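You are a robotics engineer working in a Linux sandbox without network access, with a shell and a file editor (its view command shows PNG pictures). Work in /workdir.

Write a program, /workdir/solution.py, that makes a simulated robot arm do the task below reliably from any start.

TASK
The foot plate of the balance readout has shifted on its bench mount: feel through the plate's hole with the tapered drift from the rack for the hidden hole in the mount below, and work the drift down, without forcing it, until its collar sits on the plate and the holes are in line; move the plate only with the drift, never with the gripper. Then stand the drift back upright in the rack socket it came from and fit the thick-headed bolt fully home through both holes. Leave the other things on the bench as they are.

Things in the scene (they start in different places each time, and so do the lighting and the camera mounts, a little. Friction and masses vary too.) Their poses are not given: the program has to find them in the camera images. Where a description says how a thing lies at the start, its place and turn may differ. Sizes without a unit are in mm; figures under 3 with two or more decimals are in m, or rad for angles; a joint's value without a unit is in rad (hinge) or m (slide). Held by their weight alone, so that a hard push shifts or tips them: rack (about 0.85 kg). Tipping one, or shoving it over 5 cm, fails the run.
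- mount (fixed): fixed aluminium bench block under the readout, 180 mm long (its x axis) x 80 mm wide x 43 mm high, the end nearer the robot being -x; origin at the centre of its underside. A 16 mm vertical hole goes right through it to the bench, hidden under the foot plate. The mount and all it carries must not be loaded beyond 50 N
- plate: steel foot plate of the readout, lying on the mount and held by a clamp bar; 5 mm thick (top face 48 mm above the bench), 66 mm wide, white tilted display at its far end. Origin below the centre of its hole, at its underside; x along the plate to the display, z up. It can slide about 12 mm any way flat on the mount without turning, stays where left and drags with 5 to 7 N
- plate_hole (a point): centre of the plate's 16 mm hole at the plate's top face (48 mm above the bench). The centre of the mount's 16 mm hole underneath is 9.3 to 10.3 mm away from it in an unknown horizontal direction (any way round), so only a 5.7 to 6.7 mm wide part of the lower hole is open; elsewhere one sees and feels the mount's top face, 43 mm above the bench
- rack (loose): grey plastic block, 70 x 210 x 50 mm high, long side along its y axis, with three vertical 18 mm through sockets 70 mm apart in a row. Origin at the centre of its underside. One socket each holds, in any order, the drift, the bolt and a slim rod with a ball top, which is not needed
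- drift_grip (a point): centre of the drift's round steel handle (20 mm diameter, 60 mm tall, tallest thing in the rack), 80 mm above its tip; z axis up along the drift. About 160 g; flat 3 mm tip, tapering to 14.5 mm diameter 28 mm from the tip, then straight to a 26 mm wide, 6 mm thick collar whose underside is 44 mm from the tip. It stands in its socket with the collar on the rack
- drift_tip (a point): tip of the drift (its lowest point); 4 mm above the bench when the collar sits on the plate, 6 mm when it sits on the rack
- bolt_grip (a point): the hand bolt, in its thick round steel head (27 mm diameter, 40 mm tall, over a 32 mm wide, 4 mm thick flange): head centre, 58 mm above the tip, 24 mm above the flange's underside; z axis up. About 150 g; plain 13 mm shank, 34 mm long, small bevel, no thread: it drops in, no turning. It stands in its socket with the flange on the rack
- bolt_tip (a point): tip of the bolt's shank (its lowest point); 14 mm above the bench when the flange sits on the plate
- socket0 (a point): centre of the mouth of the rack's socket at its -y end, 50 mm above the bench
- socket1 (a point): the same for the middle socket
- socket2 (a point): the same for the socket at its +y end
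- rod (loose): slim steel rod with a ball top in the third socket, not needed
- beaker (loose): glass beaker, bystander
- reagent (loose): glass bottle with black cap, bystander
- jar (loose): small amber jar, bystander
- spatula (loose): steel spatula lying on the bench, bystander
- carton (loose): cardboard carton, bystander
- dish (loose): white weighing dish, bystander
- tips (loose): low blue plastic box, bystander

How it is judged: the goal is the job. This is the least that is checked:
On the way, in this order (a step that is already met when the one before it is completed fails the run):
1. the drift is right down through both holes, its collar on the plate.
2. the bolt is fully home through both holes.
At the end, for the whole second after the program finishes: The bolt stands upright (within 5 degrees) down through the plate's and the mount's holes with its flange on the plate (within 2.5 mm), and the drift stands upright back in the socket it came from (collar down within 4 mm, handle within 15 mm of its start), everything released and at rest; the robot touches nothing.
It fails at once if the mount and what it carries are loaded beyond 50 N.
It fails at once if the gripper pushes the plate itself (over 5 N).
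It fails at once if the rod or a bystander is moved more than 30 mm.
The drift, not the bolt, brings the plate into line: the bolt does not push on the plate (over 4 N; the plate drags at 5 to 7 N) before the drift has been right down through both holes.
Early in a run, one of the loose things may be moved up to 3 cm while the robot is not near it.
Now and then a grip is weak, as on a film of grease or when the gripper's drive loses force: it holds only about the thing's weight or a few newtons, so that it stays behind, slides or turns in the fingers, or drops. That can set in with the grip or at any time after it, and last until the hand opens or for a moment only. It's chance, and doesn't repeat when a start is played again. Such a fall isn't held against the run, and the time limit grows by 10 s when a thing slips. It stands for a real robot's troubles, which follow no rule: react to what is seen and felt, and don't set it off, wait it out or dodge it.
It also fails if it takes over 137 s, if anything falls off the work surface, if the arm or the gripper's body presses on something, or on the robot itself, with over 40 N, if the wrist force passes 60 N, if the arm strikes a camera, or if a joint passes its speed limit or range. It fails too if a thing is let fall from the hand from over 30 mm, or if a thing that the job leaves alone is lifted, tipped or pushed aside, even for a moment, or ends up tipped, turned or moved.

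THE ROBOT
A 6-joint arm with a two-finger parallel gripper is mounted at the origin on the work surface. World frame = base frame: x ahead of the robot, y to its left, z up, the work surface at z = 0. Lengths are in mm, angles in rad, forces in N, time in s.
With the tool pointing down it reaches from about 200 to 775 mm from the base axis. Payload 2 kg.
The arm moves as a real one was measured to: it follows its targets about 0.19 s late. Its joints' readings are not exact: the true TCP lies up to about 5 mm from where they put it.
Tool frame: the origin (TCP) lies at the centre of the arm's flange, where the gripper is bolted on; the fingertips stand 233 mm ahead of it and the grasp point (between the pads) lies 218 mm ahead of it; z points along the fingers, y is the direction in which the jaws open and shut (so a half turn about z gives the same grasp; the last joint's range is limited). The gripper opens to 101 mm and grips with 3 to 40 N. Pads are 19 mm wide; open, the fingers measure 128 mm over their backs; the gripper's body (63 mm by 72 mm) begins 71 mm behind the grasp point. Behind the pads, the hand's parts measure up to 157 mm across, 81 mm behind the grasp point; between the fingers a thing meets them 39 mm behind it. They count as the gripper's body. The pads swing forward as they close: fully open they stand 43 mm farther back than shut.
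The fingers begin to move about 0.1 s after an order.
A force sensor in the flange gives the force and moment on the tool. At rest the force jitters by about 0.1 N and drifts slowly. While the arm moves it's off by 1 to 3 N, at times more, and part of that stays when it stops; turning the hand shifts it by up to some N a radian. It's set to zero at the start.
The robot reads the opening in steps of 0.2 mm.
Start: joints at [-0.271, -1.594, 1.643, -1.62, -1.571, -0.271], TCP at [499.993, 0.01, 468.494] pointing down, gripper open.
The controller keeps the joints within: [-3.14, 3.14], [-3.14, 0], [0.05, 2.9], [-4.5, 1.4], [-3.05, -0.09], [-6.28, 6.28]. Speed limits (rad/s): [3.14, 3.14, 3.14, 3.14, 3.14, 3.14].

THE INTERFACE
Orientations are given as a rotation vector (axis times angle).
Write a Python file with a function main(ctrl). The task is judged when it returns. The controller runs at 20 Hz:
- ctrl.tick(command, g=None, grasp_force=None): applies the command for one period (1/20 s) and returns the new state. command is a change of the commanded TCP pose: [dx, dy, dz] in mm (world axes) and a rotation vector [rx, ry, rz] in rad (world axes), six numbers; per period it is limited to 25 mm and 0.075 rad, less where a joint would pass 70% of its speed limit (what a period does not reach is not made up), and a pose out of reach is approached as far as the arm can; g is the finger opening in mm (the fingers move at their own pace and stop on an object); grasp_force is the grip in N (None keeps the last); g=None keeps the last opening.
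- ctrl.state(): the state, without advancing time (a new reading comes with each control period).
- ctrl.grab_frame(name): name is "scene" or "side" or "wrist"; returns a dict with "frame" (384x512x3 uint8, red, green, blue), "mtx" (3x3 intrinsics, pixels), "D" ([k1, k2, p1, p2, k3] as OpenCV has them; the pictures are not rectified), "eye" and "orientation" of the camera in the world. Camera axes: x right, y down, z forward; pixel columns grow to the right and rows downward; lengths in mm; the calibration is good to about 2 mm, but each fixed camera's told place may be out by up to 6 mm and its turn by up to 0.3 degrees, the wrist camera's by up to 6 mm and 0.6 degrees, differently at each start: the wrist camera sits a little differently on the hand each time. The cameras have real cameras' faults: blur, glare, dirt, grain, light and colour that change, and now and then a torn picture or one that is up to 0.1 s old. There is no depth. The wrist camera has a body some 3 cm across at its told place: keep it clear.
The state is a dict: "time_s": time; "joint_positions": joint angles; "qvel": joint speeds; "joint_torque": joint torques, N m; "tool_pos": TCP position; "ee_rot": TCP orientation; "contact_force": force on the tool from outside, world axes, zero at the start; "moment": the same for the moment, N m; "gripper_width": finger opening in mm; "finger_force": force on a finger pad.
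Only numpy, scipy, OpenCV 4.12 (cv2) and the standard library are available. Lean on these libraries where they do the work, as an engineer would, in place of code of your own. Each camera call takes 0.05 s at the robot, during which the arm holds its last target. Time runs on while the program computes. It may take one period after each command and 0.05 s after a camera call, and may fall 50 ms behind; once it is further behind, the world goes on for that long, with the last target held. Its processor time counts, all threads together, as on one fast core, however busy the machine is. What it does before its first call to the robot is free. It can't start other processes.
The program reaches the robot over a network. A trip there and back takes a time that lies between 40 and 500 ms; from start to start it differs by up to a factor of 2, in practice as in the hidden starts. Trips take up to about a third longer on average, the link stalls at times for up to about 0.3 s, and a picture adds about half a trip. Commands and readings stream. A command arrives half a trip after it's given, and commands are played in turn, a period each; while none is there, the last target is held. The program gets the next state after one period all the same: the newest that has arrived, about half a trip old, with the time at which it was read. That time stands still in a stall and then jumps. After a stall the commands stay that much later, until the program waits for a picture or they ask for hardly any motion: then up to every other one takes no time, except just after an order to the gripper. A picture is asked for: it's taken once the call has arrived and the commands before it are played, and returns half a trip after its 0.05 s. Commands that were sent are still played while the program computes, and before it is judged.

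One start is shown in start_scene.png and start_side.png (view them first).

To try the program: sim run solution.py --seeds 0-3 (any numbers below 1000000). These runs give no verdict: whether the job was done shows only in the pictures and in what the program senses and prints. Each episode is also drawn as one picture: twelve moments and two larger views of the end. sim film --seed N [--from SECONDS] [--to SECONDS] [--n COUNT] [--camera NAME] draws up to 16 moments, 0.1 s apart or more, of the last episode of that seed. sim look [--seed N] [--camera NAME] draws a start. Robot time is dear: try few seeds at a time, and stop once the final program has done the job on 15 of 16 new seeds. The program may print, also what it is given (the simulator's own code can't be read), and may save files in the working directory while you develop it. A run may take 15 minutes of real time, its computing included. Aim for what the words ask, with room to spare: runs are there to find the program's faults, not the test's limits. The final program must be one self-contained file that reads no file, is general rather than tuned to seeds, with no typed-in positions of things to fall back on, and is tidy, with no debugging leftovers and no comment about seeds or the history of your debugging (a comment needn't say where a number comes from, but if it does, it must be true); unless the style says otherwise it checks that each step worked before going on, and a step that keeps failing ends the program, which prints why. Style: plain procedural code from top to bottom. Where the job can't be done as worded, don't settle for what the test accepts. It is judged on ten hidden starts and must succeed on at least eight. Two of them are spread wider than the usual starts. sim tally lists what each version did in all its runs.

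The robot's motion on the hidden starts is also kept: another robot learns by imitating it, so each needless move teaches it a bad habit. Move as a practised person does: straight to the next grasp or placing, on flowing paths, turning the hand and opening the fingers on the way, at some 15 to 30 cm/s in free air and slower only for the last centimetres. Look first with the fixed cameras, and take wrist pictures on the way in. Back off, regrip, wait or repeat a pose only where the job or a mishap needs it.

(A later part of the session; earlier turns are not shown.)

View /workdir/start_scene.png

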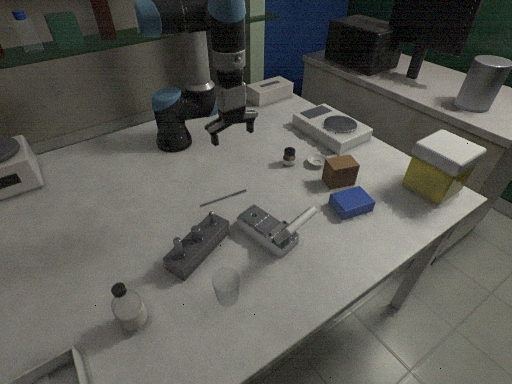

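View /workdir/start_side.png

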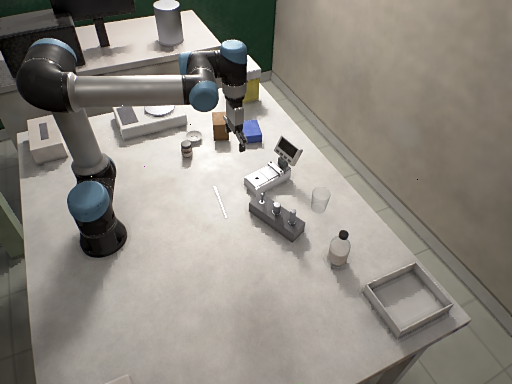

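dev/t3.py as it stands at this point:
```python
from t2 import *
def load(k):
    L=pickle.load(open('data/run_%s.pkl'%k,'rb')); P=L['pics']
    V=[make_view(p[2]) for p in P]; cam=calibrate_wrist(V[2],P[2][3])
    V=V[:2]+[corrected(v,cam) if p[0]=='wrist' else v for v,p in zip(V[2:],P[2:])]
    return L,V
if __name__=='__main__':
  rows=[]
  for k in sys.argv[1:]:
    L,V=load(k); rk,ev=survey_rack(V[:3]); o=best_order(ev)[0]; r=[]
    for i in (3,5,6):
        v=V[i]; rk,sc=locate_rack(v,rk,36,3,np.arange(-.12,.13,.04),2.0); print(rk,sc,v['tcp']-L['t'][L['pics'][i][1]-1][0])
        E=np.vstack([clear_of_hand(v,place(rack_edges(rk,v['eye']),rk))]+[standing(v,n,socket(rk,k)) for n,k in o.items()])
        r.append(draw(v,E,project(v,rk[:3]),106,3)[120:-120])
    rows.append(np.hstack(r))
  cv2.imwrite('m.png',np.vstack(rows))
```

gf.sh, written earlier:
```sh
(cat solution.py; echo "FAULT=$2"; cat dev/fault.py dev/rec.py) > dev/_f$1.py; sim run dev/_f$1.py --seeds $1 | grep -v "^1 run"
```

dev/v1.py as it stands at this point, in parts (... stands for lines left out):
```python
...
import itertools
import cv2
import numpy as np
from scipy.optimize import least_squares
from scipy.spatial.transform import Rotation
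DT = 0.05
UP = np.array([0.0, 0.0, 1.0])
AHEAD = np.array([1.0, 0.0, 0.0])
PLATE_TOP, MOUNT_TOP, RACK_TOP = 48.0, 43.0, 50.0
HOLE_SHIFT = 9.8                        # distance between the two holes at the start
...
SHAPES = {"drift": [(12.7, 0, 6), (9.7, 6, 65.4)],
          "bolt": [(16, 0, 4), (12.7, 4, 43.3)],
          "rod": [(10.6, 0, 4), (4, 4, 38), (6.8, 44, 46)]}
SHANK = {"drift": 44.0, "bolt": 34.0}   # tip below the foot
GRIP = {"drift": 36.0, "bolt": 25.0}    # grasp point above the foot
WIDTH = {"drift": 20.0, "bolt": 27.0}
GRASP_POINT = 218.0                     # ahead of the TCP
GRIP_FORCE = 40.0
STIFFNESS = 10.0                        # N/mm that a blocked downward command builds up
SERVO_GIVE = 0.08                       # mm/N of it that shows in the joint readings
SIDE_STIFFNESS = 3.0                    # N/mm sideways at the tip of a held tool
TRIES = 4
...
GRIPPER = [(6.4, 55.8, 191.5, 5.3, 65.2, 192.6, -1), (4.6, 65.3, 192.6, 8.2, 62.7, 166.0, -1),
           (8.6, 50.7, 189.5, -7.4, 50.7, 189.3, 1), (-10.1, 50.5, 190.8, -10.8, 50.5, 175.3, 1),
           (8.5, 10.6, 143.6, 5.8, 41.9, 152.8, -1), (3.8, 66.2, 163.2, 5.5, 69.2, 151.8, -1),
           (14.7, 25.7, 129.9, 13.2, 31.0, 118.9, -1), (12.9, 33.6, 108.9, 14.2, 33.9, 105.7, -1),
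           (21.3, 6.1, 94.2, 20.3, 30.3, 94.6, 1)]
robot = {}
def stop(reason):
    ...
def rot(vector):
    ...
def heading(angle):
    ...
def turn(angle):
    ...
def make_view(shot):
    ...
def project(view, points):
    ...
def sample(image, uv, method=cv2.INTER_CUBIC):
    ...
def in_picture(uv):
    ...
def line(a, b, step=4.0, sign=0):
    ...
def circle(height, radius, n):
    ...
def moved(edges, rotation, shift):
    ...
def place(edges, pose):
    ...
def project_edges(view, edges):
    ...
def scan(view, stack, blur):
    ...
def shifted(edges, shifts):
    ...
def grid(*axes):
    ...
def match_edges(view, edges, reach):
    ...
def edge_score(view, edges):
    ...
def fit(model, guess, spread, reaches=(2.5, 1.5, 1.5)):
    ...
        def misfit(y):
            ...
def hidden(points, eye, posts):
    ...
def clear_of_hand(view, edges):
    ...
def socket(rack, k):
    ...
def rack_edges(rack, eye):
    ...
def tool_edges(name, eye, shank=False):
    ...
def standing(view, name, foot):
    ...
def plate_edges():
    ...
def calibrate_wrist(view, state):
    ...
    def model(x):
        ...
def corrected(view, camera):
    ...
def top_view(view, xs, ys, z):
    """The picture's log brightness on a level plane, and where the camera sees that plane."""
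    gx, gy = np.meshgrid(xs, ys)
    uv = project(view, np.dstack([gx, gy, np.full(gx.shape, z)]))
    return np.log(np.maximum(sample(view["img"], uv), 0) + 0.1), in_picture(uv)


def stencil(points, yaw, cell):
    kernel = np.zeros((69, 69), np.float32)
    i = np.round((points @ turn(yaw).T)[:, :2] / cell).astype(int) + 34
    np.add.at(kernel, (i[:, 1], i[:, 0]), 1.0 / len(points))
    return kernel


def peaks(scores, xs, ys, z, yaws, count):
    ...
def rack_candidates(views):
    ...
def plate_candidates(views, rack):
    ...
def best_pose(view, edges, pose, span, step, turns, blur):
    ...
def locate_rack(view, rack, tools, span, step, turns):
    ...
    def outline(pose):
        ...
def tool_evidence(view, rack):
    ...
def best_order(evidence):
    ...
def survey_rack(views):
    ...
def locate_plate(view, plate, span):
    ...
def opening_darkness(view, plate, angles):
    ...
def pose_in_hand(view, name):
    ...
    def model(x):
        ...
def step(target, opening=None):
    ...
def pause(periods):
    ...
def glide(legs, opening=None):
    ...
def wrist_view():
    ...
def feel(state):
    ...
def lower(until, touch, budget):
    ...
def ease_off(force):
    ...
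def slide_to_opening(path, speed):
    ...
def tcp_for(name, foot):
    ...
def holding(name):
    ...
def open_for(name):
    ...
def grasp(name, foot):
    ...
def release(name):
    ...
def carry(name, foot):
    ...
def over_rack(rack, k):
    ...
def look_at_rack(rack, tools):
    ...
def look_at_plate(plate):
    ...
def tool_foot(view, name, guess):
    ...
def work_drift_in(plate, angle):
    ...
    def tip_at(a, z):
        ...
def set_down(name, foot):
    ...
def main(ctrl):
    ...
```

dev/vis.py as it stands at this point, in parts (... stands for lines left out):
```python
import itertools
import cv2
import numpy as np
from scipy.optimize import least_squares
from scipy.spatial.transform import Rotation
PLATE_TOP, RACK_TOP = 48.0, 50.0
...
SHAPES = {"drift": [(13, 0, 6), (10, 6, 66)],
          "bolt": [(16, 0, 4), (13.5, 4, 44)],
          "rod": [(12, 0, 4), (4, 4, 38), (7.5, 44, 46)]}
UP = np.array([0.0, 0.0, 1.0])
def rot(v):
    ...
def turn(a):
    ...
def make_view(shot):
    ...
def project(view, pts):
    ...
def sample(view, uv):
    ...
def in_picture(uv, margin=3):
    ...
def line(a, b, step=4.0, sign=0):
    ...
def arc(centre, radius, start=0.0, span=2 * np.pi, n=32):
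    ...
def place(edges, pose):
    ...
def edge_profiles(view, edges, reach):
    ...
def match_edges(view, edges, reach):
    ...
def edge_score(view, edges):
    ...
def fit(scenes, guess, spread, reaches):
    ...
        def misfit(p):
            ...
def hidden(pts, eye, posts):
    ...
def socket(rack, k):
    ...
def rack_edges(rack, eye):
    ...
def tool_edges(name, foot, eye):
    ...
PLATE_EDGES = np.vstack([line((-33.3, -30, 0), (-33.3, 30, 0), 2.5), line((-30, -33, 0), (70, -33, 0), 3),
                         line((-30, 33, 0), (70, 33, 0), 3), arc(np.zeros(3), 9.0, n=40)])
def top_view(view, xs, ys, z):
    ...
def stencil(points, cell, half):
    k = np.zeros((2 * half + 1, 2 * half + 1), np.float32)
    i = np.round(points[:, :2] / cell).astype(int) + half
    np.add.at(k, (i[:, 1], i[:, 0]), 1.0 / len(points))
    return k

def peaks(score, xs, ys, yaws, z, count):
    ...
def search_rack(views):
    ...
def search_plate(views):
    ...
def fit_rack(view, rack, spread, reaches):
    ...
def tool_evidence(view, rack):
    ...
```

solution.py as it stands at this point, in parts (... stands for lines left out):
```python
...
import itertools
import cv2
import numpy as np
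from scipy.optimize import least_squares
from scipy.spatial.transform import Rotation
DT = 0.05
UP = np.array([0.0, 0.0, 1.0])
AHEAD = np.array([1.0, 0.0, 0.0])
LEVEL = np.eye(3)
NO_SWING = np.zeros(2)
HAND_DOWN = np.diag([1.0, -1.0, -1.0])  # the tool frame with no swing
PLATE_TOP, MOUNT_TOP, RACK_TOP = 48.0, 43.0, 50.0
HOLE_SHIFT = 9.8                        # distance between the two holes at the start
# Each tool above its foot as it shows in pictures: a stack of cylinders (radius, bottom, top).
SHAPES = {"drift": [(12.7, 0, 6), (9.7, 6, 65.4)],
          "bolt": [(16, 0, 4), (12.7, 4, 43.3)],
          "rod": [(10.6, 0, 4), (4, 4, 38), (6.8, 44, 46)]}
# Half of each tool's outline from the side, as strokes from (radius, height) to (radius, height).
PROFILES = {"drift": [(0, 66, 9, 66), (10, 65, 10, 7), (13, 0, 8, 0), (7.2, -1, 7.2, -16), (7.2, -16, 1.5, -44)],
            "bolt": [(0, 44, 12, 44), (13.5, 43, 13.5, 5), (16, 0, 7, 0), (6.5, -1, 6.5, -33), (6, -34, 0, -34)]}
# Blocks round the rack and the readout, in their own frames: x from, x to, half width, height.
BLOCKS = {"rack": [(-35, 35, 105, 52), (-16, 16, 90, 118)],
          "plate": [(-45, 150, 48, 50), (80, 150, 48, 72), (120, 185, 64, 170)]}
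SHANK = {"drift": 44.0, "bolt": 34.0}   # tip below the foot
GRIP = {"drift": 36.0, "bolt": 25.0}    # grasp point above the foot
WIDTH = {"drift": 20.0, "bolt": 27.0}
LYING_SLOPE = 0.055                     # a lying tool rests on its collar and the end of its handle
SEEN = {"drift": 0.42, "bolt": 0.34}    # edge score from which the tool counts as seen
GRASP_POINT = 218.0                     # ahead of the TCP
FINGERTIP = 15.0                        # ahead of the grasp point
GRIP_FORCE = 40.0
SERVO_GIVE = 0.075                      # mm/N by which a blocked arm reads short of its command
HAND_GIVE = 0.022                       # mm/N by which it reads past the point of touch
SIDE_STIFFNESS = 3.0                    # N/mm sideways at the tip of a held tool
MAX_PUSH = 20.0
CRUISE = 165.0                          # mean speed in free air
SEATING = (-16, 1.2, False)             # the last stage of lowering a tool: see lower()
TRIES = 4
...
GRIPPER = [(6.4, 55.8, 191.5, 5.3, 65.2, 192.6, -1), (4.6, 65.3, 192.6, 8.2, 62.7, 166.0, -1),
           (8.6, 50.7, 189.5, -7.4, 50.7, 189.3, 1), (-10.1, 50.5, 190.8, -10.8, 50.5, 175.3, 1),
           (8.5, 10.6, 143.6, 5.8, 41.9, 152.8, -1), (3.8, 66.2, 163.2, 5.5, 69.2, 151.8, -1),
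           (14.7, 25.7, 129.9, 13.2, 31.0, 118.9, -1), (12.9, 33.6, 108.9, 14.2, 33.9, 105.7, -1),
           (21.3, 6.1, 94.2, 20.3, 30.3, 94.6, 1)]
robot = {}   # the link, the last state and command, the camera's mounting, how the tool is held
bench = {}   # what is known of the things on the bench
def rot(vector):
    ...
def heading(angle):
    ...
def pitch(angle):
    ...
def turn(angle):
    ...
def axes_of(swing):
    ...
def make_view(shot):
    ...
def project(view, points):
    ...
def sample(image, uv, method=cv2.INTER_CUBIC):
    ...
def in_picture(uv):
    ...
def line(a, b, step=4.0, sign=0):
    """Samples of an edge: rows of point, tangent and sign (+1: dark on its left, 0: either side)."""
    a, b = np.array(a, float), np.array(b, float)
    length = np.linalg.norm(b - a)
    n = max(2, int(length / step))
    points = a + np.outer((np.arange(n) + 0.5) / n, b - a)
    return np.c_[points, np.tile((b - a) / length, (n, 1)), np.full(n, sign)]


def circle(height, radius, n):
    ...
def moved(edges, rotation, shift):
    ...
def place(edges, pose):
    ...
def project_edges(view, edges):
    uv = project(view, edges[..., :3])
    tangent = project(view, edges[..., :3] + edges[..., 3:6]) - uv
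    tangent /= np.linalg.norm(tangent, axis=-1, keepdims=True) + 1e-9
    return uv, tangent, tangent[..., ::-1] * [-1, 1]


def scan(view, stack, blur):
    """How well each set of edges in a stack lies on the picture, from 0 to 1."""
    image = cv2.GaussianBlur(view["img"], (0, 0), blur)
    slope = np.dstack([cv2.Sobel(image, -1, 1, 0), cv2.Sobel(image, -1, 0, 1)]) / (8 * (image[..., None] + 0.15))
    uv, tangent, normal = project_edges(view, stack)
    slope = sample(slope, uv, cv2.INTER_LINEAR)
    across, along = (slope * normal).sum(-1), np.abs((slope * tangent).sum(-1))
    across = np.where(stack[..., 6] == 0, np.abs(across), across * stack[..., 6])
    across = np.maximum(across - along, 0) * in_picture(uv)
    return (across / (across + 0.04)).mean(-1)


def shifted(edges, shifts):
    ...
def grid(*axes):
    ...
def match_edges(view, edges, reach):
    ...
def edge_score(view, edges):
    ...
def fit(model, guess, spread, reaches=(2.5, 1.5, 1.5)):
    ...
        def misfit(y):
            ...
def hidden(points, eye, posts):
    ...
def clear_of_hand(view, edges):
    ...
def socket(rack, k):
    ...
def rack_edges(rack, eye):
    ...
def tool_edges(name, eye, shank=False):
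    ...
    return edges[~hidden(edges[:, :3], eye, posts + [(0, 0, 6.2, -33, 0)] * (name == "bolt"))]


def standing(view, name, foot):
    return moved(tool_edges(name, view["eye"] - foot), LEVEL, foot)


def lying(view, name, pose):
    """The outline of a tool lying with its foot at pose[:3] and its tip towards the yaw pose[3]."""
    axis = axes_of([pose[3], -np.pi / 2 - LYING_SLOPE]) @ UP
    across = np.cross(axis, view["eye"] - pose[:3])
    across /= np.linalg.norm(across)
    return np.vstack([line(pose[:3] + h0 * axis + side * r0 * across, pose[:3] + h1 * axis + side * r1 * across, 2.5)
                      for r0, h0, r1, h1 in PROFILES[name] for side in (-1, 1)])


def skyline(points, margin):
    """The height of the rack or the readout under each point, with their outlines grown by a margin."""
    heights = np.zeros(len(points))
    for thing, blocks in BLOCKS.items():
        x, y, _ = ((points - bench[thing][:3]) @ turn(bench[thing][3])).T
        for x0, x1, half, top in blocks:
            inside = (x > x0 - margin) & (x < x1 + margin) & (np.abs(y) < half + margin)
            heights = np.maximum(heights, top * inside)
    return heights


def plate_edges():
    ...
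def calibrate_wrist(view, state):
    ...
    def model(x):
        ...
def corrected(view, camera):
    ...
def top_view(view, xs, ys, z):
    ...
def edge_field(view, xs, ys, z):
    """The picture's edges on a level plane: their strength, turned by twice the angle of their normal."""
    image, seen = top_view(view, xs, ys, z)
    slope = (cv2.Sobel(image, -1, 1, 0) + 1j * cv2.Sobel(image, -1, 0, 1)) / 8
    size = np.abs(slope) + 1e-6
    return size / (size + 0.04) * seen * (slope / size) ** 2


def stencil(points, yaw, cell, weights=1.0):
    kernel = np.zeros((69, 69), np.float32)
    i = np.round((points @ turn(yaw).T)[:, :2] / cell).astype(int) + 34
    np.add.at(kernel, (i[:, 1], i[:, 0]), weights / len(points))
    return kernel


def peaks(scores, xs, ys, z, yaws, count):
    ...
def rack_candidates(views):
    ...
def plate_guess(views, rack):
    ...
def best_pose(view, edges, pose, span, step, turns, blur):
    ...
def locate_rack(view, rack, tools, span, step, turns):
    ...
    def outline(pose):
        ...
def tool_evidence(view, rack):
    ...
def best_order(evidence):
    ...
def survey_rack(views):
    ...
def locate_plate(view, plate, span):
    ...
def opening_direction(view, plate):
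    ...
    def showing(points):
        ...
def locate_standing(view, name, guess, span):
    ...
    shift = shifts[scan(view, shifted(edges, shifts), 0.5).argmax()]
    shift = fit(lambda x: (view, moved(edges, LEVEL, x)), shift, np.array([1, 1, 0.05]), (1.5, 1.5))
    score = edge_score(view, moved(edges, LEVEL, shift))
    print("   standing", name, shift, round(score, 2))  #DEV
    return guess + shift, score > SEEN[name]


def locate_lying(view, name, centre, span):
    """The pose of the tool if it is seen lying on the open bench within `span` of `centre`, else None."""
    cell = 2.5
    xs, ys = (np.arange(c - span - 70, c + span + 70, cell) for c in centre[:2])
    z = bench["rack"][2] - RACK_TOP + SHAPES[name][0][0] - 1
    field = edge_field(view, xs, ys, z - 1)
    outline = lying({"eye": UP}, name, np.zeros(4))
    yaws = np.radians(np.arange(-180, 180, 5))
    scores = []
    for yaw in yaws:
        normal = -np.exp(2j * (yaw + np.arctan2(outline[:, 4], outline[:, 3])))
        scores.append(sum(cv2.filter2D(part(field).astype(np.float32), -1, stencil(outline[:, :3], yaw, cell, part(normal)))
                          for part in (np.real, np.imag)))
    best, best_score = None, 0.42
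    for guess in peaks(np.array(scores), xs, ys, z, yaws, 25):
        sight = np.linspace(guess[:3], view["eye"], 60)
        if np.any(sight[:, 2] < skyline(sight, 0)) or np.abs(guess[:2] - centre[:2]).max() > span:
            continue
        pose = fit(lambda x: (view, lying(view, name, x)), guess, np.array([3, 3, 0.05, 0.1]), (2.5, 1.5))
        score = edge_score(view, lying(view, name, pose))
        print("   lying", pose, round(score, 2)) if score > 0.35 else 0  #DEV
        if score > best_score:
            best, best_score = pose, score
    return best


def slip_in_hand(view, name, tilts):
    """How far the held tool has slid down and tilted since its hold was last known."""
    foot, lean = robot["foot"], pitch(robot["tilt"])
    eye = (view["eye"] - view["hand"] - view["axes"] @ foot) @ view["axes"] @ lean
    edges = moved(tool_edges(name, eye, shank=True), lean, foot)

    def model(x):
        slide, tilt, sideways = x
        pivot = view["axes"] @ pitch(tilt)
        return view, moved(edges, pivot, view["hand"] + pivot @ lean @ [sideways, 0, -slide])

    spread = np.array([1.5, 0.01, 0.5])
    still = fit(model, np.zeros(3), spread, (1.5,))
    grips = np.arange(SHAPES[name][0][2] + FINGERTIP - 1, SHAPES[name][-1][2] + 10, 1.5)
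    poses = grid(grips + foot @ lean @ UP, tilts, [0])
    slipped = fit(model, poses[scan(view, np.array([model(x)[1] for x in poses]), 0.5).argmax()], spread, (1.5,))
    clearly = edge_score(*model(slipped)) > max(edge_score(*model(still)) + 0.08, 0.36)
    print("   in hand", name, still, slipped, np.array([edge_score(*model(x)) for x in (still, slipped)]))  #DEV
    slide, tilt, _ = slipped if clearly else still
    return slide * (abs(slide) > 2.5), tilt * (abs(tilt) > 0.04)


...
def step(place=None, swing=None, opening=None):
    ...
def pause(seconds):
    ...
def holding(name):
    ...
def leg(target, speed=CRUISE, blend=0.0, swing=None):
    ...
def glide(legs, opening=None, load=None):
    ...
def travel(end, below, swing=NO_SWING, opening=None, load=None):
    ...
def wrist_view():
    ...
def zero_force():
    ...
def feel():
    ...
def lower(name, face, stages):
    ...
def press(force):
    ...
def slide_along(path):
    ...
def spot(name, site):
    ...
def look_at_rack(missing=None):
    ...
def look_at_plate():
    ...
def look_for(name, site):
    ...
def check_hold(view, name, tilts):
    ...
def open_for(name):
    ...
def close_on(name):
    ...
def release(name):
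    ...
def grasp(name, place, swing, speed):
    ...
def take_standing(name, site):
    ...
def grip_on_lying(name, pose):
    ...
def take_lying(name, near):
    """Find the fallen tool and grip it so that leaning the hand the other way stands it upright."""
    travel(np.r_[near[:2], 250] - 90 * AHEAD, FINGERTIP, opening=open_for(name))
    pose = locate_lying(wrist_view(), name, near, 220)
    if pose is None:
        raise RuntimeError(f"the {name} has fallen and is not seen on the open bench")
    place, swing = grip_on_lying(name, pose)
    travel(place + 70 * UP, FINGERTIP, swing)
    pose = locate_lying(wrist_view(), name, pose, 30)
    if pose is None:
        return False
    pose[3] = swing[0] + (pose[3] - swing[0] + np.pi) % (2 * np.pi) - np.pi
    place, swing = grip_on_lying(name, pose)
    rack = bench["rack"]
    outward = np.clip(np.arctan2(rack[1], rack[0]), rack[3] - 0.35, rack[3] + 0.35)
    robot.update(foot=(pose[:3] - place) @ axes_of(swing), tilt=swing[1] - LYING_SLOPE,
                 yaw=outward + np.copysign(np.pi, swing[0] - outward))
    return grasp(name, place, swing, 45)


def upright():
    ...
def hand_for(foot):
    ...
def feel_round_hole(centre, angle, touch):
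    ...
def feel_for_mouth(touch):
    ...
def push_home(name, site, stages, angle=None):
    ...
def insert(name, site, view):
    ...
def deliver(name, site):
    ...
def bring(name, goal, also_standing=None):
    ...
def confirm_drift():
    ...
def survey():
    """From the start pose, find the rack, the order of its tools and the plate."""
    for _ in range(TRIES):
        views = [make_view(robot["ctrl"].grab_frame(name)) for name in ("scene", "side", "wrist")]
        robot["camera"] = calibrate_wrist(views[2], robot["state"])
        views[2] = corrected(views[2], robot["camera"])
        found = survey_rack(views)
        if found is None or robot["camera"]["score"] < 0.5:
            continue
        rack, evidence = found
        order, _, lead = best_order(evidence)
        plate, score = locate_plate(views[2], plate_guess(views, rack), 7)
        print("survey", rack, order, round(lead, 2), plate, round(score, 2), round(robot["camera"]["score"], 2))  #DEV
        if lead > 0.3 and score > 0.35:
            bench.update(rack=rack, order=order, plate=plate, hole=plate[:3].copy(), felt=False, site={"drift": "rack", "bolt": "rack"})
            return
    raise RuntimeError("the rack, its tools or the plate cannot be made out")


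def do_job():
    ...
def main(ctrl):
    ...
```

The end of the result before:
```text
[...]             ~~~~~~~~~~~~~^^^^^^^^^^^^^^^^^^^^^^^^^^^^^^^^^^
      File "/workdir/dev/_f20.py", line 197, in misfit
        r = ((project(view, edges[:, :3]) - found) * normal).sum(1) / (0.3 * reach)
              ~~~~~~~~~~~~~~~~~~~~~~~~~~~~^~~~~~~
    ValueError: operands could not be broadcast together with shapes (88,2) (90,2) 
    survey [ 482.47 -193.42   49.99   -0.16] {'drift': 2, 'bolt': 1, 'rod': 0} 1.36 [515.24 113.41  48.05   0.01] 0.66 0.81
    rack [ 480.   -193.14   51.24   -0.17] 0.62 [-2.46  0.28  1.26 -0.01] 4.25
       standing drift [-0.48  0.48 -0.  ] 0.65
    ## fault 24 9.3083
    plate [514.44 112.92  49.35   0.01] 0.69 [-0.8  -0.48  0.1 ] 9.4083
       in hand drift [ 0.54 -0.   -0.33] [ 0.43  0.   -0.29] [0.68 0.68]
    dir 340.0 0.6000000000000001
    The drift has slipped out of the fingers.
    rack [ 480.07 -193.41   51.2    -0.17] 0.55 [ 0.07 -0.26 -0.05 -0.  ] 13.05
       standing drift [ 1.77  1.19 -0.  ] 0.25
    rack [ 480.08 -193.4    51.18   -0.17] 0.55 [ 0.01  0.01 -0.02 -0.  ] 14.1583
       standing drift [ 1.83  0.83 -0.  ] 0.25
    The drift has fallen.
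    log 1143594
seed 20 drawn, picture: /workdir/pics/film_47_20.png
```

```bash
cd /workdir; sed -i 's|n = max(2, int(length / step))|n = max(2, int(length / step + 1e-6))|' solution.py; cat > dev/t6.py <<'E'
from t3 import *
import solution as S,time
ims=[]
for k in sys.argv[1:]:
    L,V=load(k); rk,ev=survey_rack(V[:3]); pl,_=locate_plate(V[2],plate_guess(V[:3],rk),7); bench.update(rack=rk,plate=pl)
    v=V[-1]; t=time.process_time(); p=locate_lying(v,'drift',v['hand']+90*AHEAD,220); print(p,time.process_time()-t)
    ims.append(draw(v,lying(v,'drift',p),project(v,p[:3]),60,5))
    print('none:');locate_lying(V[2],'drift',V[2]['hand']+90*AHEAD,220);locate_lying(V[2],'bolt',V[2]['hand']+90*AHEAD,220)
cv2.imwrite('m.png',np.hstack(ims))
E
OMP_NUM_THREADS=1 python3 dev/t6.py 1159404 1143594
```

View /workdir/m.png

```text
   lying [587.71  30.47  11.41  -1.55] 0.6
   lying [588.67  16.75  11.41  -1.54] 0.6
   lying [691.08 307.06  11.41  -1.54] 0.37
   lying [584.56  87.58  11.41   1.67] 0.55
   lying [585.12  69.8   11.41   1.69] 0.56
   lying [647.67  94.66  11.41  -0.27] 0.45
   lying [433.46  27.6   11.41  -1.7 ] 0.42
   lying [425.77 -14.15  11.41  -1.67] 0.4
   lying [431.04  -1.11  11.41  -1.79] 0.36
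   lying [689.1   82.29  11.41  -0.34] 0.49
   lying [426.77 -33.61  11.41  -1.76] 0.37
   lying [654.31  69.71  11.41  -0.4 ] 0.38
   lying [382.38  45.43  11.41   0.39] 0.39
[588.67  16.75  11.41  -1.54] 0.6144034620000001
none:
   lying [440.13  25.41  11.41  -1.76] 0.38
   lying [620.03  85.18  14.71  -0.27] 0.38
   lying [621.19  97.56  14.71  -0.2 ] 0.36
   lying [447.97  55.38  14.71   1.57] 0.37
   lying [376.93  94.94  11.68  -0.03] 0.55
   lying [374.8  118.38  11.68  -0.01] 0.53
   lying [355.8  103.21  11.68  -3.16] 0.52
   lying [382.56  -1.15  11.68  -2.07] 0.36
   lying [355.83 116.88  11.68  -3.03] 0.55
   lying [310.7   97.94  11.68  -3.14] 0.37
[355.83 116.88  11.68  -3.03] 0.4580679029999999
none:
   lying [384.97  -2.74  11.68  -2.06] 0.39
   lying [591.61  64.22  11.68  -3.18] 0.39
   lying [ 523.25 -171.11   11.68   -1.53] 0.45
   lying [546.99  29.36  11.68  -0.07] 0.39
```

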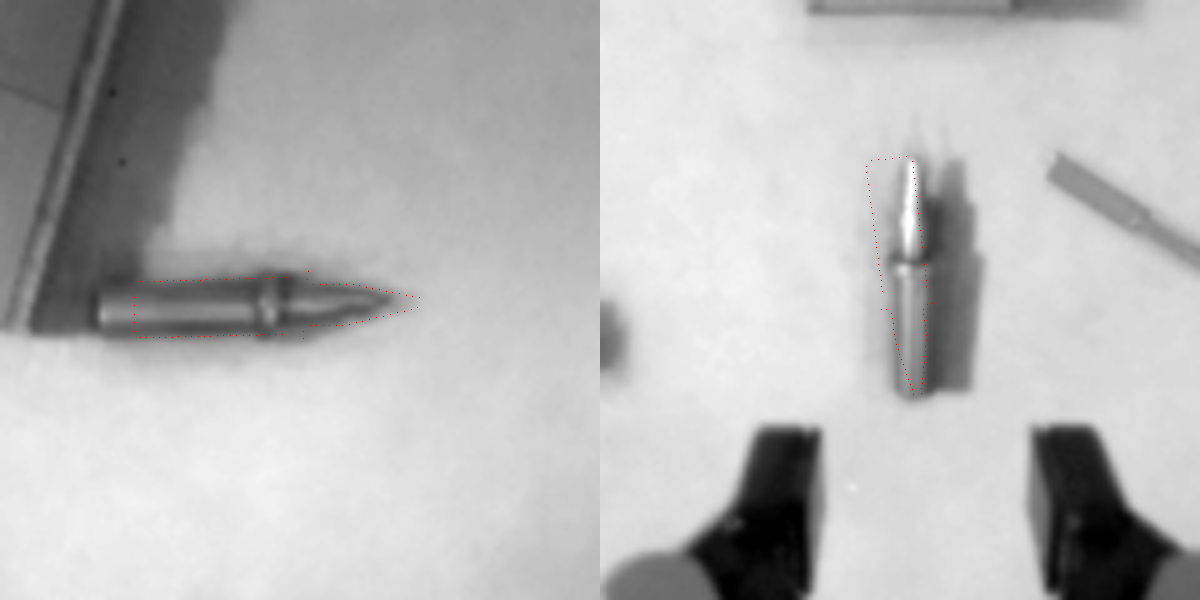

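```bash
cd /workdir; python3 - <<'E'
s=open('solution.py').read()
def rep(a,b):
    global s
    assert s.count(a)==1,a
    s=s.replace(a,b)
i=s.index('PROFILES = {'); j=s.index('# Blocks round')
s=s[:i]+'''PROFILES = {"drift": [(0, 66, 8, 66), (10, 64, 10, 8), (0, 6, 11, 6), (0, 0, 11, 0), (7.2, -2, 7.2, -16), (7.2, -16, 1.5, -44)],
            "bolt": [(0, 44, 11, 44), (13.5, 42, 13.5, 6), (0, 4, 14, 4), (0, 0, 14, 0), (6.5, -2, 6.5, -32), (0, -34, 5, -34)]}
'''+s[j:]
rep('''    return np.vstack([line(pose[:3] + h0 * axis + side * r0 * across, pose[:3] + h1 * axis + side * r1 * across, 2.5)
                      for r0, h0, r1, h1 in PROFILES[name] for side in (-1, 1)])''','''    return np.vstack([line(pose[:3] + h0 * axis + r0 * side, pose[:3] + h1 * axis + r1 * side, 1.2 if h0 == h1 else 3.0)
                      for r0, h0, r1, h1 in PROFILES[name] for side in (-across, across)])''')
rep('''        score = edge_score(view, lying(view, name, pose))
        print("   lying", pose, round(score, 2)) if score > 0.35 else 0  #DEV''','''        score = scan(view, lying(view, name, pose)[None], 0.3)[0]
        print("   lying", pose, round(score, 2)) if score > 0.25 else 0  #DEV''')
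rep("best, best_score = None, 0.42","best, best_score = None, 0.33")
open('solution.py','w').write(s)
E
OMP_NUM_THREADS=1 python3 dev/t6.py 1159404 1143594
```

View /workdir/m.png

```text
   lying [382.16  45.42  11.41   0.39] 0.52
   lying [382.92 179.73  11.41  -0.36] 0.46
   lying [383.62 320.3   11.41   1.51] 0.5
   lying [437.66 304.71  11.41  -0.03] 0.39
   lying [415.25 306.34  11.41   2.99] 0.47
   lying [690.35 260.88  11.41   0.16] 0.34
   lying [683.68 274.92  11.41  -3.05] 0.37
   lying [583.06 109.25  11.41   0.03] 0.3
   lying [512.6  320.92  11.41  -0.  ] 0.38
   lying [689.74 243.73  11.41  -3.05] 0.29
   lying [716.33  73.9   11.41  -1.86] 0.34
   lying [382.82 250.88  11.41  -1.54] 0.39
   lying [589.09  27.98  11.41  -1.52] 0.51
   lying [370.65 325.69  11.41   1.01] 0.41
[382.16  45.42  11.41   0.39] 0.706958554
none:
   lying [576.68  94.46  11.41   2.89] 0.29
   lying [641.43  80.86  11.41  -0.19] 0.29
   lying [587.63  75.73  14.71  -1.71] 0.39
   lying [575.31  97.09  14.71   2.9 ] 0.35
   lying [653.08  53.41  14.7   -1.83] 0.34
   lying [578.45 109.45  14.71  -0.1 ] 0.31
   lying [298.76  41.48  11.68   0.44] 0.44
   lying [307.3   98.49  11.68  -3.15] 0.46
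   lying [294.93 168.6   11.68  -0.17] 0.45
   lying [526.45 311.98  11.68  -3.12] 0.38
   lying [535.52 327.75  11.68  -1.73] 0.38
   lying [346.22 311.2   11.68   1.25] 0.45
   lying [526.41 327.74  11.68  -3.14] 0.34
   lying [453.29 -94.09  11.68   2.94] 0.33
   lying [375.93 110.46  11.68   0.07] 0.45
[307.3   98.49  11.68  -3.15] 0.5594631210000003
none:
   lying [ 420.12 -216.92   11.68   -3.15] 0.38
   lying [481.69  62.77  11.68  -3.14] 0.37
   lying [ 533.25 -162.3    14.98    0.15] 0.42
   lying [497.08  22.46  14.98  -1.55] 0.36
   lying [ 439.97 -135.37   14.98    2.88] 0.39
```

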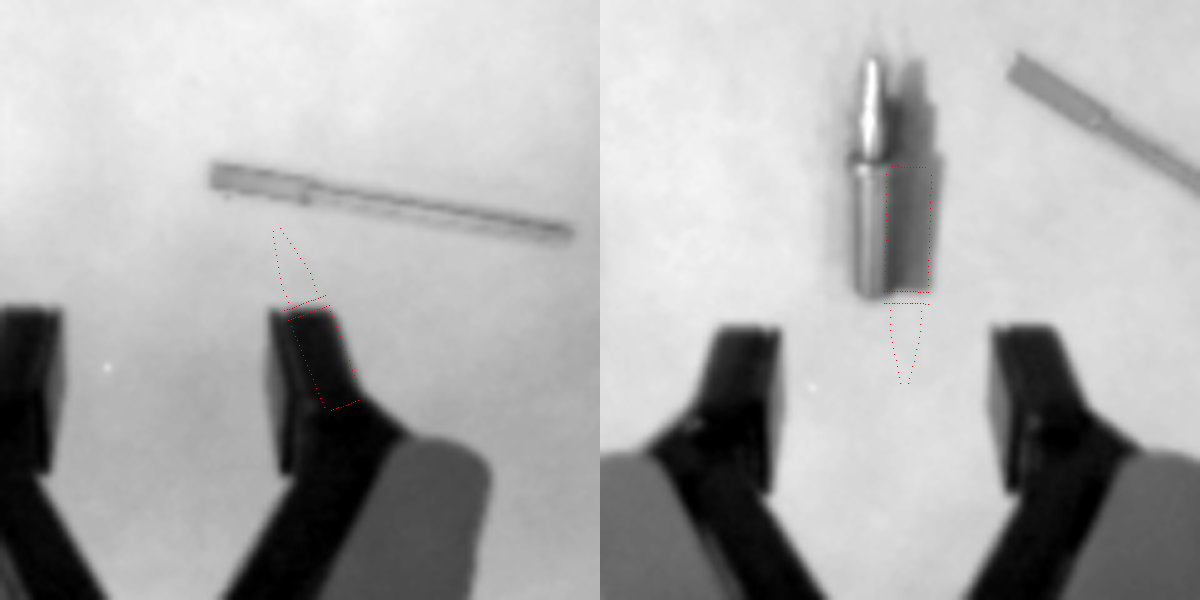

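```bash
cd /workdir; python3 - <<'E'
s=open('solution.py').read()
def rep(a,b):
    global s
    assert s.count(a)==1,a
    s=s.replace(a,b)
def between(a,b,new):
    global s
    i=s.index(a); j=s.index(b,i); s=s[:i]+new+s[j:]
rep('''def scan(view, stack, blur):
    """How well each set of edges in a stack lies on the picture, from 0 to 1."""''','''def response(view, stack, blur):
    """How well each sample in a stack of edge sets lies on an edge of the picture, from 0 to 1."""''')
rep('''    return (across / (across + 0.04)).mean(-1)
''','''    return across / (across + 0.04)


def scan(view, stack, blur):
    return response(view, stack, blur).mean(-1)
''')
between("def lying(","def skyline",'''def lying(view, name, pose):
    """The outline, in strokes of 8 samples, of a tool lying with its foot at pose[:3] and its tip towards pose[3]."""
    axis = axes_of([pose[3], -np.pi / 2 - LYING_SLOPE]) @ UP
    across = np.cross(axis, view["eye"] - pose[:3])
    across /= np.linalg.norm(across)
    return np.vstack([line(pose[:3] + h0 * axis + r0 * side, pose[:3] + h1 * axis + r1 * side, np.hypot(r1 - r0, h1 - h0) / 8)
                      for r0, h0, r1, h1 in PROFILES[name] for side in (-across, across)])


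''')
between("def locate_lying(","def slip_in_hand",'''def locate_lying(view, name, centre, span):
    """The pose of the tool if it is seen lying on the open bench within `span` of `centre`, else None."""
    cell = 2.5
    xs, ys = (np.arange(c - span, c + span, cell) for c in centre[:2])
    z = bench["rack"][2] - RACK_TOP + SHAPES[name][0][0] - 1
    field = edge_field(view, xs, ys, z)
    radius, _, top = SHAPES[name][-1]
    sides = grid(np.arange(-top, 10), [-radius, radius], [0])
    yaws = np.radians(np.arange(0, 180, 5))
    scores = [cv2.filter2D(-np.real(field * np.exp(-2j * a)).astype(np.float32), -1, stencil(sides, a, cell)) for a in yaws]
    nudges = grid(np.arange(-60, 61, 1.5), np.arange(-3, 3.1, 1.5), [0])
    best, best_score = None, 0.25
    for guess in peaks(np.array(scores), xs, ys, z, yaws, 20):
        sight = np.linspace(guess[:3], view["eye"], 60)
        if np.any(sight[:, 2] < skyline(sight, 0)) or not len(clear_of_hand(view, guess[None])):
            continue
        for yaw in guess[3] + np.array([-0.06, 0, 0.06, -0.06 - np.pi, -np.pi, 0.06 - np.pi]):
            shifts = nudges @ turn(yaw).T
            strokes = response(view, shifted(lying(view, name, np.r_[guess[:3], yaw]), shifts), 0.3)
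            merit = np.exp(np.log(strokes.reshape(len(shifts), -1, 8).mean(2) + 0.03).mean(1))
            print("   lying", guess[:3] + shifts[merit.argmax()], round(yaw, 2), merit.max().round(2)) if merit.max() > 0.25 else 0  #DEV
            if merit.max() > best_score:
                best, best_score = np.r_[guess[:3] + shifts[merit.argmax()], yaw], merit.max()
    if best is None:
        return None
    return fit(lambda x: (view, lying(view, name, x)), best, np.array([1.5, 1.5, 0.05, 0.03]), (1.5,))


''')
rep('''def stencil(points, yaw, cell, weights=1.0):''','''def stencil(points, yaw, cell):''');rep("weights / len(points)","1.0 / len(points)")
rep("name, pose, 30)","name, pose, 70)");rep("name, near, 220)","name, near, 250)")
open('solution.py','w').write(s)
E
OMP_NUM_THREADS=1 python3 dev/t6.py 1159404 1143594
```

View /workdir/m.png

```text
   lying [589.21  34.26  11.41] 1.51 0.39
   lying [589.7   34.38  11.41] 1.57 0.38
   lying [590.18  34.44  11.41] 1.63 0.35
   lying [585.95  29.94  11.41] -1.63 0.39
   lying [586.7   29.88  11.41] -1.57 0.35
   lying [591.94  30.03  11.41] -1.51 0.36
   lying [586.29  33.94  11.41] 1.6 0.35
   lying [585.31  33.84  11.41] 1.66 0.36
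   lying [590.3   34.29  11.41] 1.72 0.31
   lying [586.33  32.44  11.41] -1.54 0.32
   lying [591.42  32.87  11.41] -1.48 0.35
   lying [592.    33.03  11.41] -1.42 0.32
   lying [404.54 305.97  11.41] 1.54 0.25
   lying [399.73 293.22  11.41] -1.72 0.3
   lying [402.07 294.28  11.41] -1.66 0.3
   lying [404.3  296.97  11.41] -1.6 0.28
   lying [392.46 326.1   11.41] 2.73 0.27
   lying [393.35 323.92  11.41] 2.79 0.29
   lying [392.29 325.65  11.41] 2.85 0.27
   lying [440.44 308.57  11.41] -0.41 0.37
   lying [440.89 309.81  11.41] -0.35 0.36
   lying [439.31 310.1   11.41] -0.29 0.35
   lying [365.83 318.71  11.41] -1.63 0.4
   lying [366.2  318.88  11.41] -1.57 0.33
   lying [366.46 320.56  11.41] -1.51 0.31
[365.47 320.67  11.41  -1.68] 0.7395440489999999
none:
   lying [448.48  89.6   11.41] -1.81 0.25
   lying [377.54 100.75  11.68] -0.06 0.32
   lying [377.34 100.13  11.68] 0.0 0.32
   lying [377.18  99.49  11.68] 0.06 0.3
   lying [402.99  99.22  11.68] -3.2 0.27
   lying [401.34 100.13  11.68] -3.14 0.29
   lying [402.63 101.02  11.68] -3.08 0.31
   lying [376.27 104.27  11.68] 0.03 0.35
   lying [376.2  102.37  11.68] 0.09 0.35
   lying [376.24 100.47  11.68] 0.15 0.31
   lying [401.8  103.46  11.68] -3.11 0.33
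   lying [401.6  104.59  11.68] -3.05 0.33
   lying [401.46 104.22  11.68] -2.99 0.31
   lying [375.26 116.08  11.68] -0.06 0.37
   lying [375.34 115.63  11.68] 0.0 0.38
   lying [375.35 116.68  11.68] 0.06 0.39
   lying [375.35 117.58  11.68] -3.2 0.27
   lying [375.34 117.13  11.68] -3.14 0.27
   lying [375.35 116.68  11.68] -3.08 0.26
   lying [374.74  95.33  11.68] -0.15 0.28
   lying [376.14  95.18  11.68] -0.09 0.31
   lying [377.86  99.7   11.68] -0.03 0.33
   lying [375.43 118.31  11.68] 0.03 0.38
   lying [375.71 116.53  11.68] 0.09 0.39
   lying [376.1  114.76  11.68] 0.15 0.36
   lying [375.43 118.31  11.68] -3.11 0.27
   lying [375.71 116.53  11.68] -3.05 0.26
   lying [374.62 114.54  11.68] -2.99 0.25
   lying [402.24 102.83  11.68] 2.99 0.35
   lying [402.28 104.31  11.68] 3.05 0.37
   lying [402.24 102.78  11.68] 3.11 0.35
   lying [375.53 106.79  11.68] -0.15 0.33
   lying [375.51 108.16  11.68] -0.09 0.36
   lying [375.37 108.01  11.68] -0.03 0.37
   lying [374.52 113.85  11.68] 2.99 0.27
   lying [374.78 116.81  11.68] 3.05 0.28
   lying [374.82 118.28  11.68] 3.11 0.28
   lying [374.3  112.37  11.68] -0.15 0.34
   lying [375.88 112.2   11.68] -0.09 0.35
   lying [374.78 116.78  11.68] -0.03 0.38
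   lying [600.66 332.08  11.68] -1.75 0.27
   lying [600.37 331.94  11.68] -1.69 0.28
[374.92 117.04  11.68   0.06] 0.6321954869999997
none:
```

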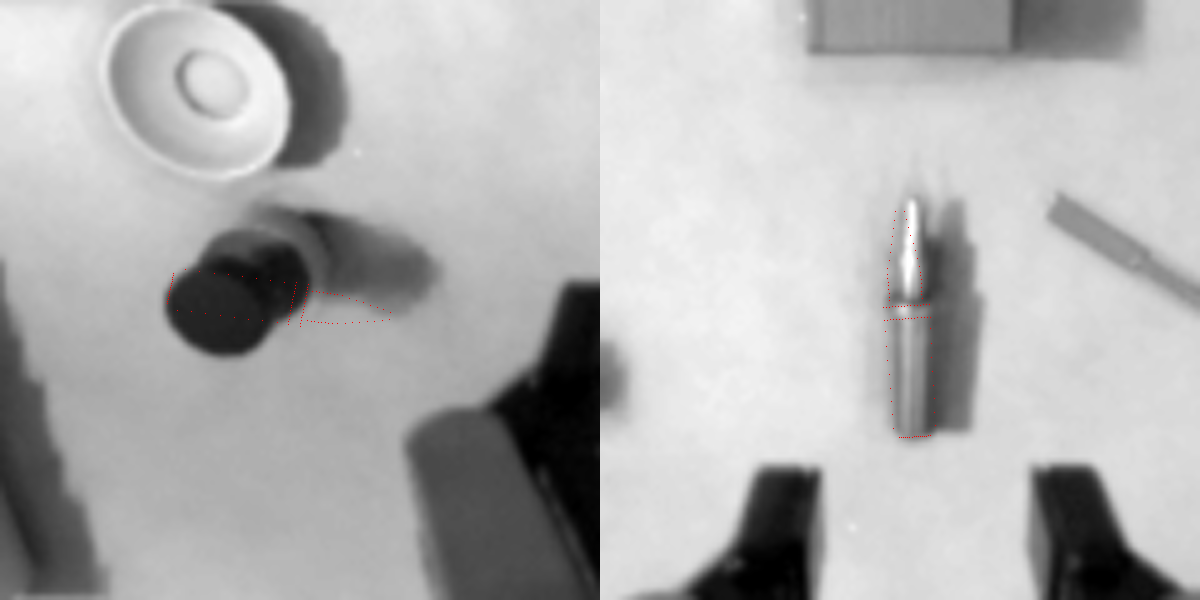

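```bash
cd /workdir; python3 - <<'E'
s=open('solution.py').read()
def rep(a,b):
    global s
    assert s.count(a)==1,a
    s=s.replace(a,b)
def between(a,b,new):
    global s
    i=s.index(a); j=s.index(b,i); s=s[:i]+new+s[j:]
rep('''def locate_lying(view, name, centre, span):
    """The pose of the tool if it is seen lying on the open bench within `span` of `centre`, else None."""''','''def changed(before, after, xs, ys):
    """Where on the bench every fixed camera sees new detail, from 0 to 1."""
    change = 1.0
    for old, new in zip(before, after):
        difference = top_view(new, xs, ys, 10)[0] - top_view(old, xs, ys, 10)[0]
        detail = np.abs(cv2.GaussianBlur(difference, (0, 0), 1) - cv2.GaussianBlur(difference, (0, 0), 6))
        change = np.minimum(change, np.clip((cv2.GaussianBlur(detail, (0, 0), 4) - 0.025) / 0.03, 0, 1))
    return change


def locate_lying(view, name, centre, span, fixed):
    """The pose of the tool if it lies on the open bench within `span` of `centre`, else None.

    Only places that look different in the `fixed` views than they did at the start are searched.
    """''')
rep('''    field = edge_field(view, xs, ys, z)
    radius''','''    change = changed(bench["start"], fixed, xs, ys)
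    field = edge_field(view, xs, ys, z) * change
    radius''')
rep('''        if np.any(sight[:, 2] < skyline(sight, 0)) or not len(clear_of_hand(view, guess[None])):
            continue''','''        if np.any(sight[:, 2] < skyline(sight, 0)) or not len(clear_of_hand(view, guess[None])):
            continue
        if change[np.searchsorted(ys, guess[1]), np.searchsorted(xs, guess[0])] < 0.3:
            continue''')
rep("z, yaws, 20)","z, yaws, 12)")
between('''    travel(np.r_[near[:2], 250]''','''    if pose is None:
        return False''','''    travel(np.r_[near[:2], 250] - 90 * AHEAD, FINGERTIP, opening=open_for(name))
    view = wrist_view()
    fixed = [make_view(robot["ctrl"].grab_frame(camera)) for camera in ("scene", "side")]
    pose = locate_lying(view, name, near, 280, fixed)
    if pose is not None:
        close = np.r_[pose[:2], 0] - 85 * AHEAD
        close[2] = max(skyline(close[None], 60)[0], 70) + 30
        travel(close, FINGERTIP)
        pose = locate_lying(wrist_view(), name, pose, 90, fixed)
    if pose is None:
        raise RuntimeError(f"the {name} has fallen and is not seen on the open bench")
    place, swing = grip_on_lying(name, pose)
    travel(place + 60 * UP, FINGERTIP, swing)
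    pose = refine_lying(wrist_view(), name, pose)
''')
rep('''    if pose is None:
        return False
    pose[3] = swing[0] + (pose[3] - swing[0] + np.pi) % (2 * np.pi) - np.pi
''','')
between("    nudges = grid(np.arange(-60","def slip_in_hand",'''    best, best_merit = None, 0.27
    for guess in peaks(np.array(scores), xs, ys, z, yaws, 12):
        sight = np.linspace(guess[:3], view["eye"], 60)
        if np.any(sight[:, 2] < skyline(sight, 0)) or not len(clear_of_hand(view, guess[None])):
            continue
        if change[np.searchsorted(ys, guess[1]), np.searchsorted(xs, guess[0])] < 0.3:
            continue
        for flip in (0, np.pi):
            pose, merit = nudge_lying(view, name, guess - [0, 0, 0, flip], 60)
            if merit > best_merit:
                best, best_merit = pose, merit
    return best


def nudge_lying(view, name, guess, along):
    """The lying pose near a guess at which all strokes of the tool's outline show best, and how well."""
    nudges = grid(np.arange(-along, along + 0.1), np.arange(-4, 4.1), [0])
    best, best_merit = guess, 0
    for yaw in guess[3] + np.arange(-0.08, 0.09, 0.04):
        shifts = nudges @ turn(yaw).T
        strokes = response(view, shifted(lying(view, name, np.r_[guess[:3], yaw]), shifts), 0.3)
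        merit = np.exp(np.log(strokes.reshape(len(shifts), -1, 8).mean(2) + 0.03).mean(1))
        if merit.max() > best_merit:
            best, best_merit = np.r_[guess[:3] + shifts[merit.argmax()], yaw], merit.max()
    print("   lying", best, best_merit.round(2)) if best_merit > 0.25 else 0  #DEV
    return best, best_merit


''')
rep("pose = refine_lying(wrist_view(), name, pose)","pose, _ = nudge_lying(wrist_view(), name, pose, 5)")
rep("bench.update(rack=rack, order=order,","bench.update(start=views[:2], rack=rack, order=order,")
open('solution.py','w').write(s)
E
sh dev/gf.sh 19 "{'grip':[(1,50,56,24)]}" >o2 & sh dev/gf.sh 20 "{'grip':[(1,66,72,24)]}" > o3 & wait; cat o2 o3 | cut -c1-200
```

```text
seed 19: ran (27.89 s, 1.42 s of it while the program computed)
  peaks (forces smoothed over 0.04 s; joint_speed as a share of its limit): {'wrist_N': 4.09, 'joint_speed': 0.43}
  printed:
    survey [ 603.5  -312.93   49.7    -0.  ] {'drift': 2, 'bolt': 0, 'rod': 1} 1.19 [625.17 153.41  48.04  -0.31] 0.72 0.82
    rack [ 604.01 -316.56   52.02   -0.01] 0.59 [ 0.51 -3.63  2.32 -0.01] 4.7333
       standing drift [-0.87  0.58  0.  ] 0.57
    ## fault 24 8.3583
    The drift has slipped out of the fingers.
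    rack [ 604.14 -316.56   52.2    -0.02] 0.55 [ 0.13  0.    0.17 -0.  ] 12.9833
       standing drift [ 2.43 -1.67 -0.  ] 0.28
    rack [ 604.17 -316.6    52.26   -0.02] 0.55 [ 0.03 -0.04  0.06 -0.  ] 14.0833
       standing drift [ 2.6 -0.5 -0. ] 0.28
    The drift has fallen.
       lying [590.42  19.11  13.96   1.53] 0.35
       lying [586.34  14.23  13.96  -1.57] 0.39
       lying [592.08  21.32  13.96   1.65] 0.41
       lying [587.52  16.24  13.96  -1.61] 0.43
       lying [591.44  18.4   13.96  -1.53] 0.37
    Stopped: the drift has fallen too close to the rack or the readout to be gripped.
    log 1159404
seed 19 drawn, picture: /workdir/pics/film_48_19.png
seed 20: stopped at 25.70 s: the arm or the gripper's body pressed on something with over 40 N (25.7 s, 3.39 s of it while the program computed)
  peaks (forces smoothed over 0.04 s; joint_speed as a share of its limit): {'wrist_N': 8.28, 'joint_speed': 0.31}
  printed:
    survey [ 482.47 -193.42   49.99   -0.16] {'drift': 2, 'bolt': 1, 'rod': 0} 1.36 [515.24 113.41  48.05   0.01] 0.66 0.81
    rack [ 480.01 -193.16   51.27   -0.17] 0.62 [-2.46  0.26  1.28 -0.01] 4.2333
       standing drift [-0.52  0.51 -0.  ] 0.65
    ## fault 24 9.2917
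    plate [514.45 112.92  49.38   0.01] 0.68 [-0.78 -0.49  0.1 ] 9.3917
       in hand drift [ 0.58 -0.   -0.34] [ 0.18  0.01 -0.08] [0.68 0.67]
    dir 340.0 0.6000000000000001
    The drift has slipped out of the fingers.
    rack [ 480.06 -193.45   51.14   -0.17] 0.55 [ 0.05 -0.28 -0.13 -0.  ] 13.0333
       standing drift [ 1.67  0.48 -0.  ] 0.25
    rack [ 480.09 -193.41   51.16   -0.17] 0.55 [ 0.03  0.04  0.02 -0.  ] 14.1417
       standing drift [ 1.71  1.03 -0.  ] 0.25
    The drift has fallen.
       lying [376.91 101.81  12.86  -0.04] 0.36
       lying [402.74 101.38  12.86  -3.14] 0.34
       lying [375.51 103.57  12.86   0.09] 0.43
       lying [402.74 102.34  12.86  -3.13] 0.35
       lying [375.77 101.06  12.86  -0.01] 0.35
       lying [375.08 112.75  12.86   0.08] 0.42
       lying [374.74 117.38  12.86  -3.14] 0.29
       lying [401.81 103.59  12.86   3.05] 0.37
       lying [375.92 104.    12.86  -0.17] 0.39
       lying [379.7   99.82  12.86   0.08] 0.44
       lying [408.77 100.14  12.86  -3.06] 0.29
       lying [379.42 101.23  12.86   0.09] 0.49
       lying [373.35 103.79  12.86  -3.09] 0.3
       lying [372.54 109.91  12.86   3.13] 0.35
       lying [378.53 108.87  12.86  -0.01] 0.45
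       lying [379.21 114.15  12.86   0.05] 0.42
       lying [372.42 113.19  12.86  -3.05] 0.35
       lying [371.9  117.26  12.86   2.97] 0.33
       lying [377.81 116.26  12.86  -0.17] 0.33
    log 1143594
seed 20 drawn, picture: /workdir/pics/film_49_20.png
```

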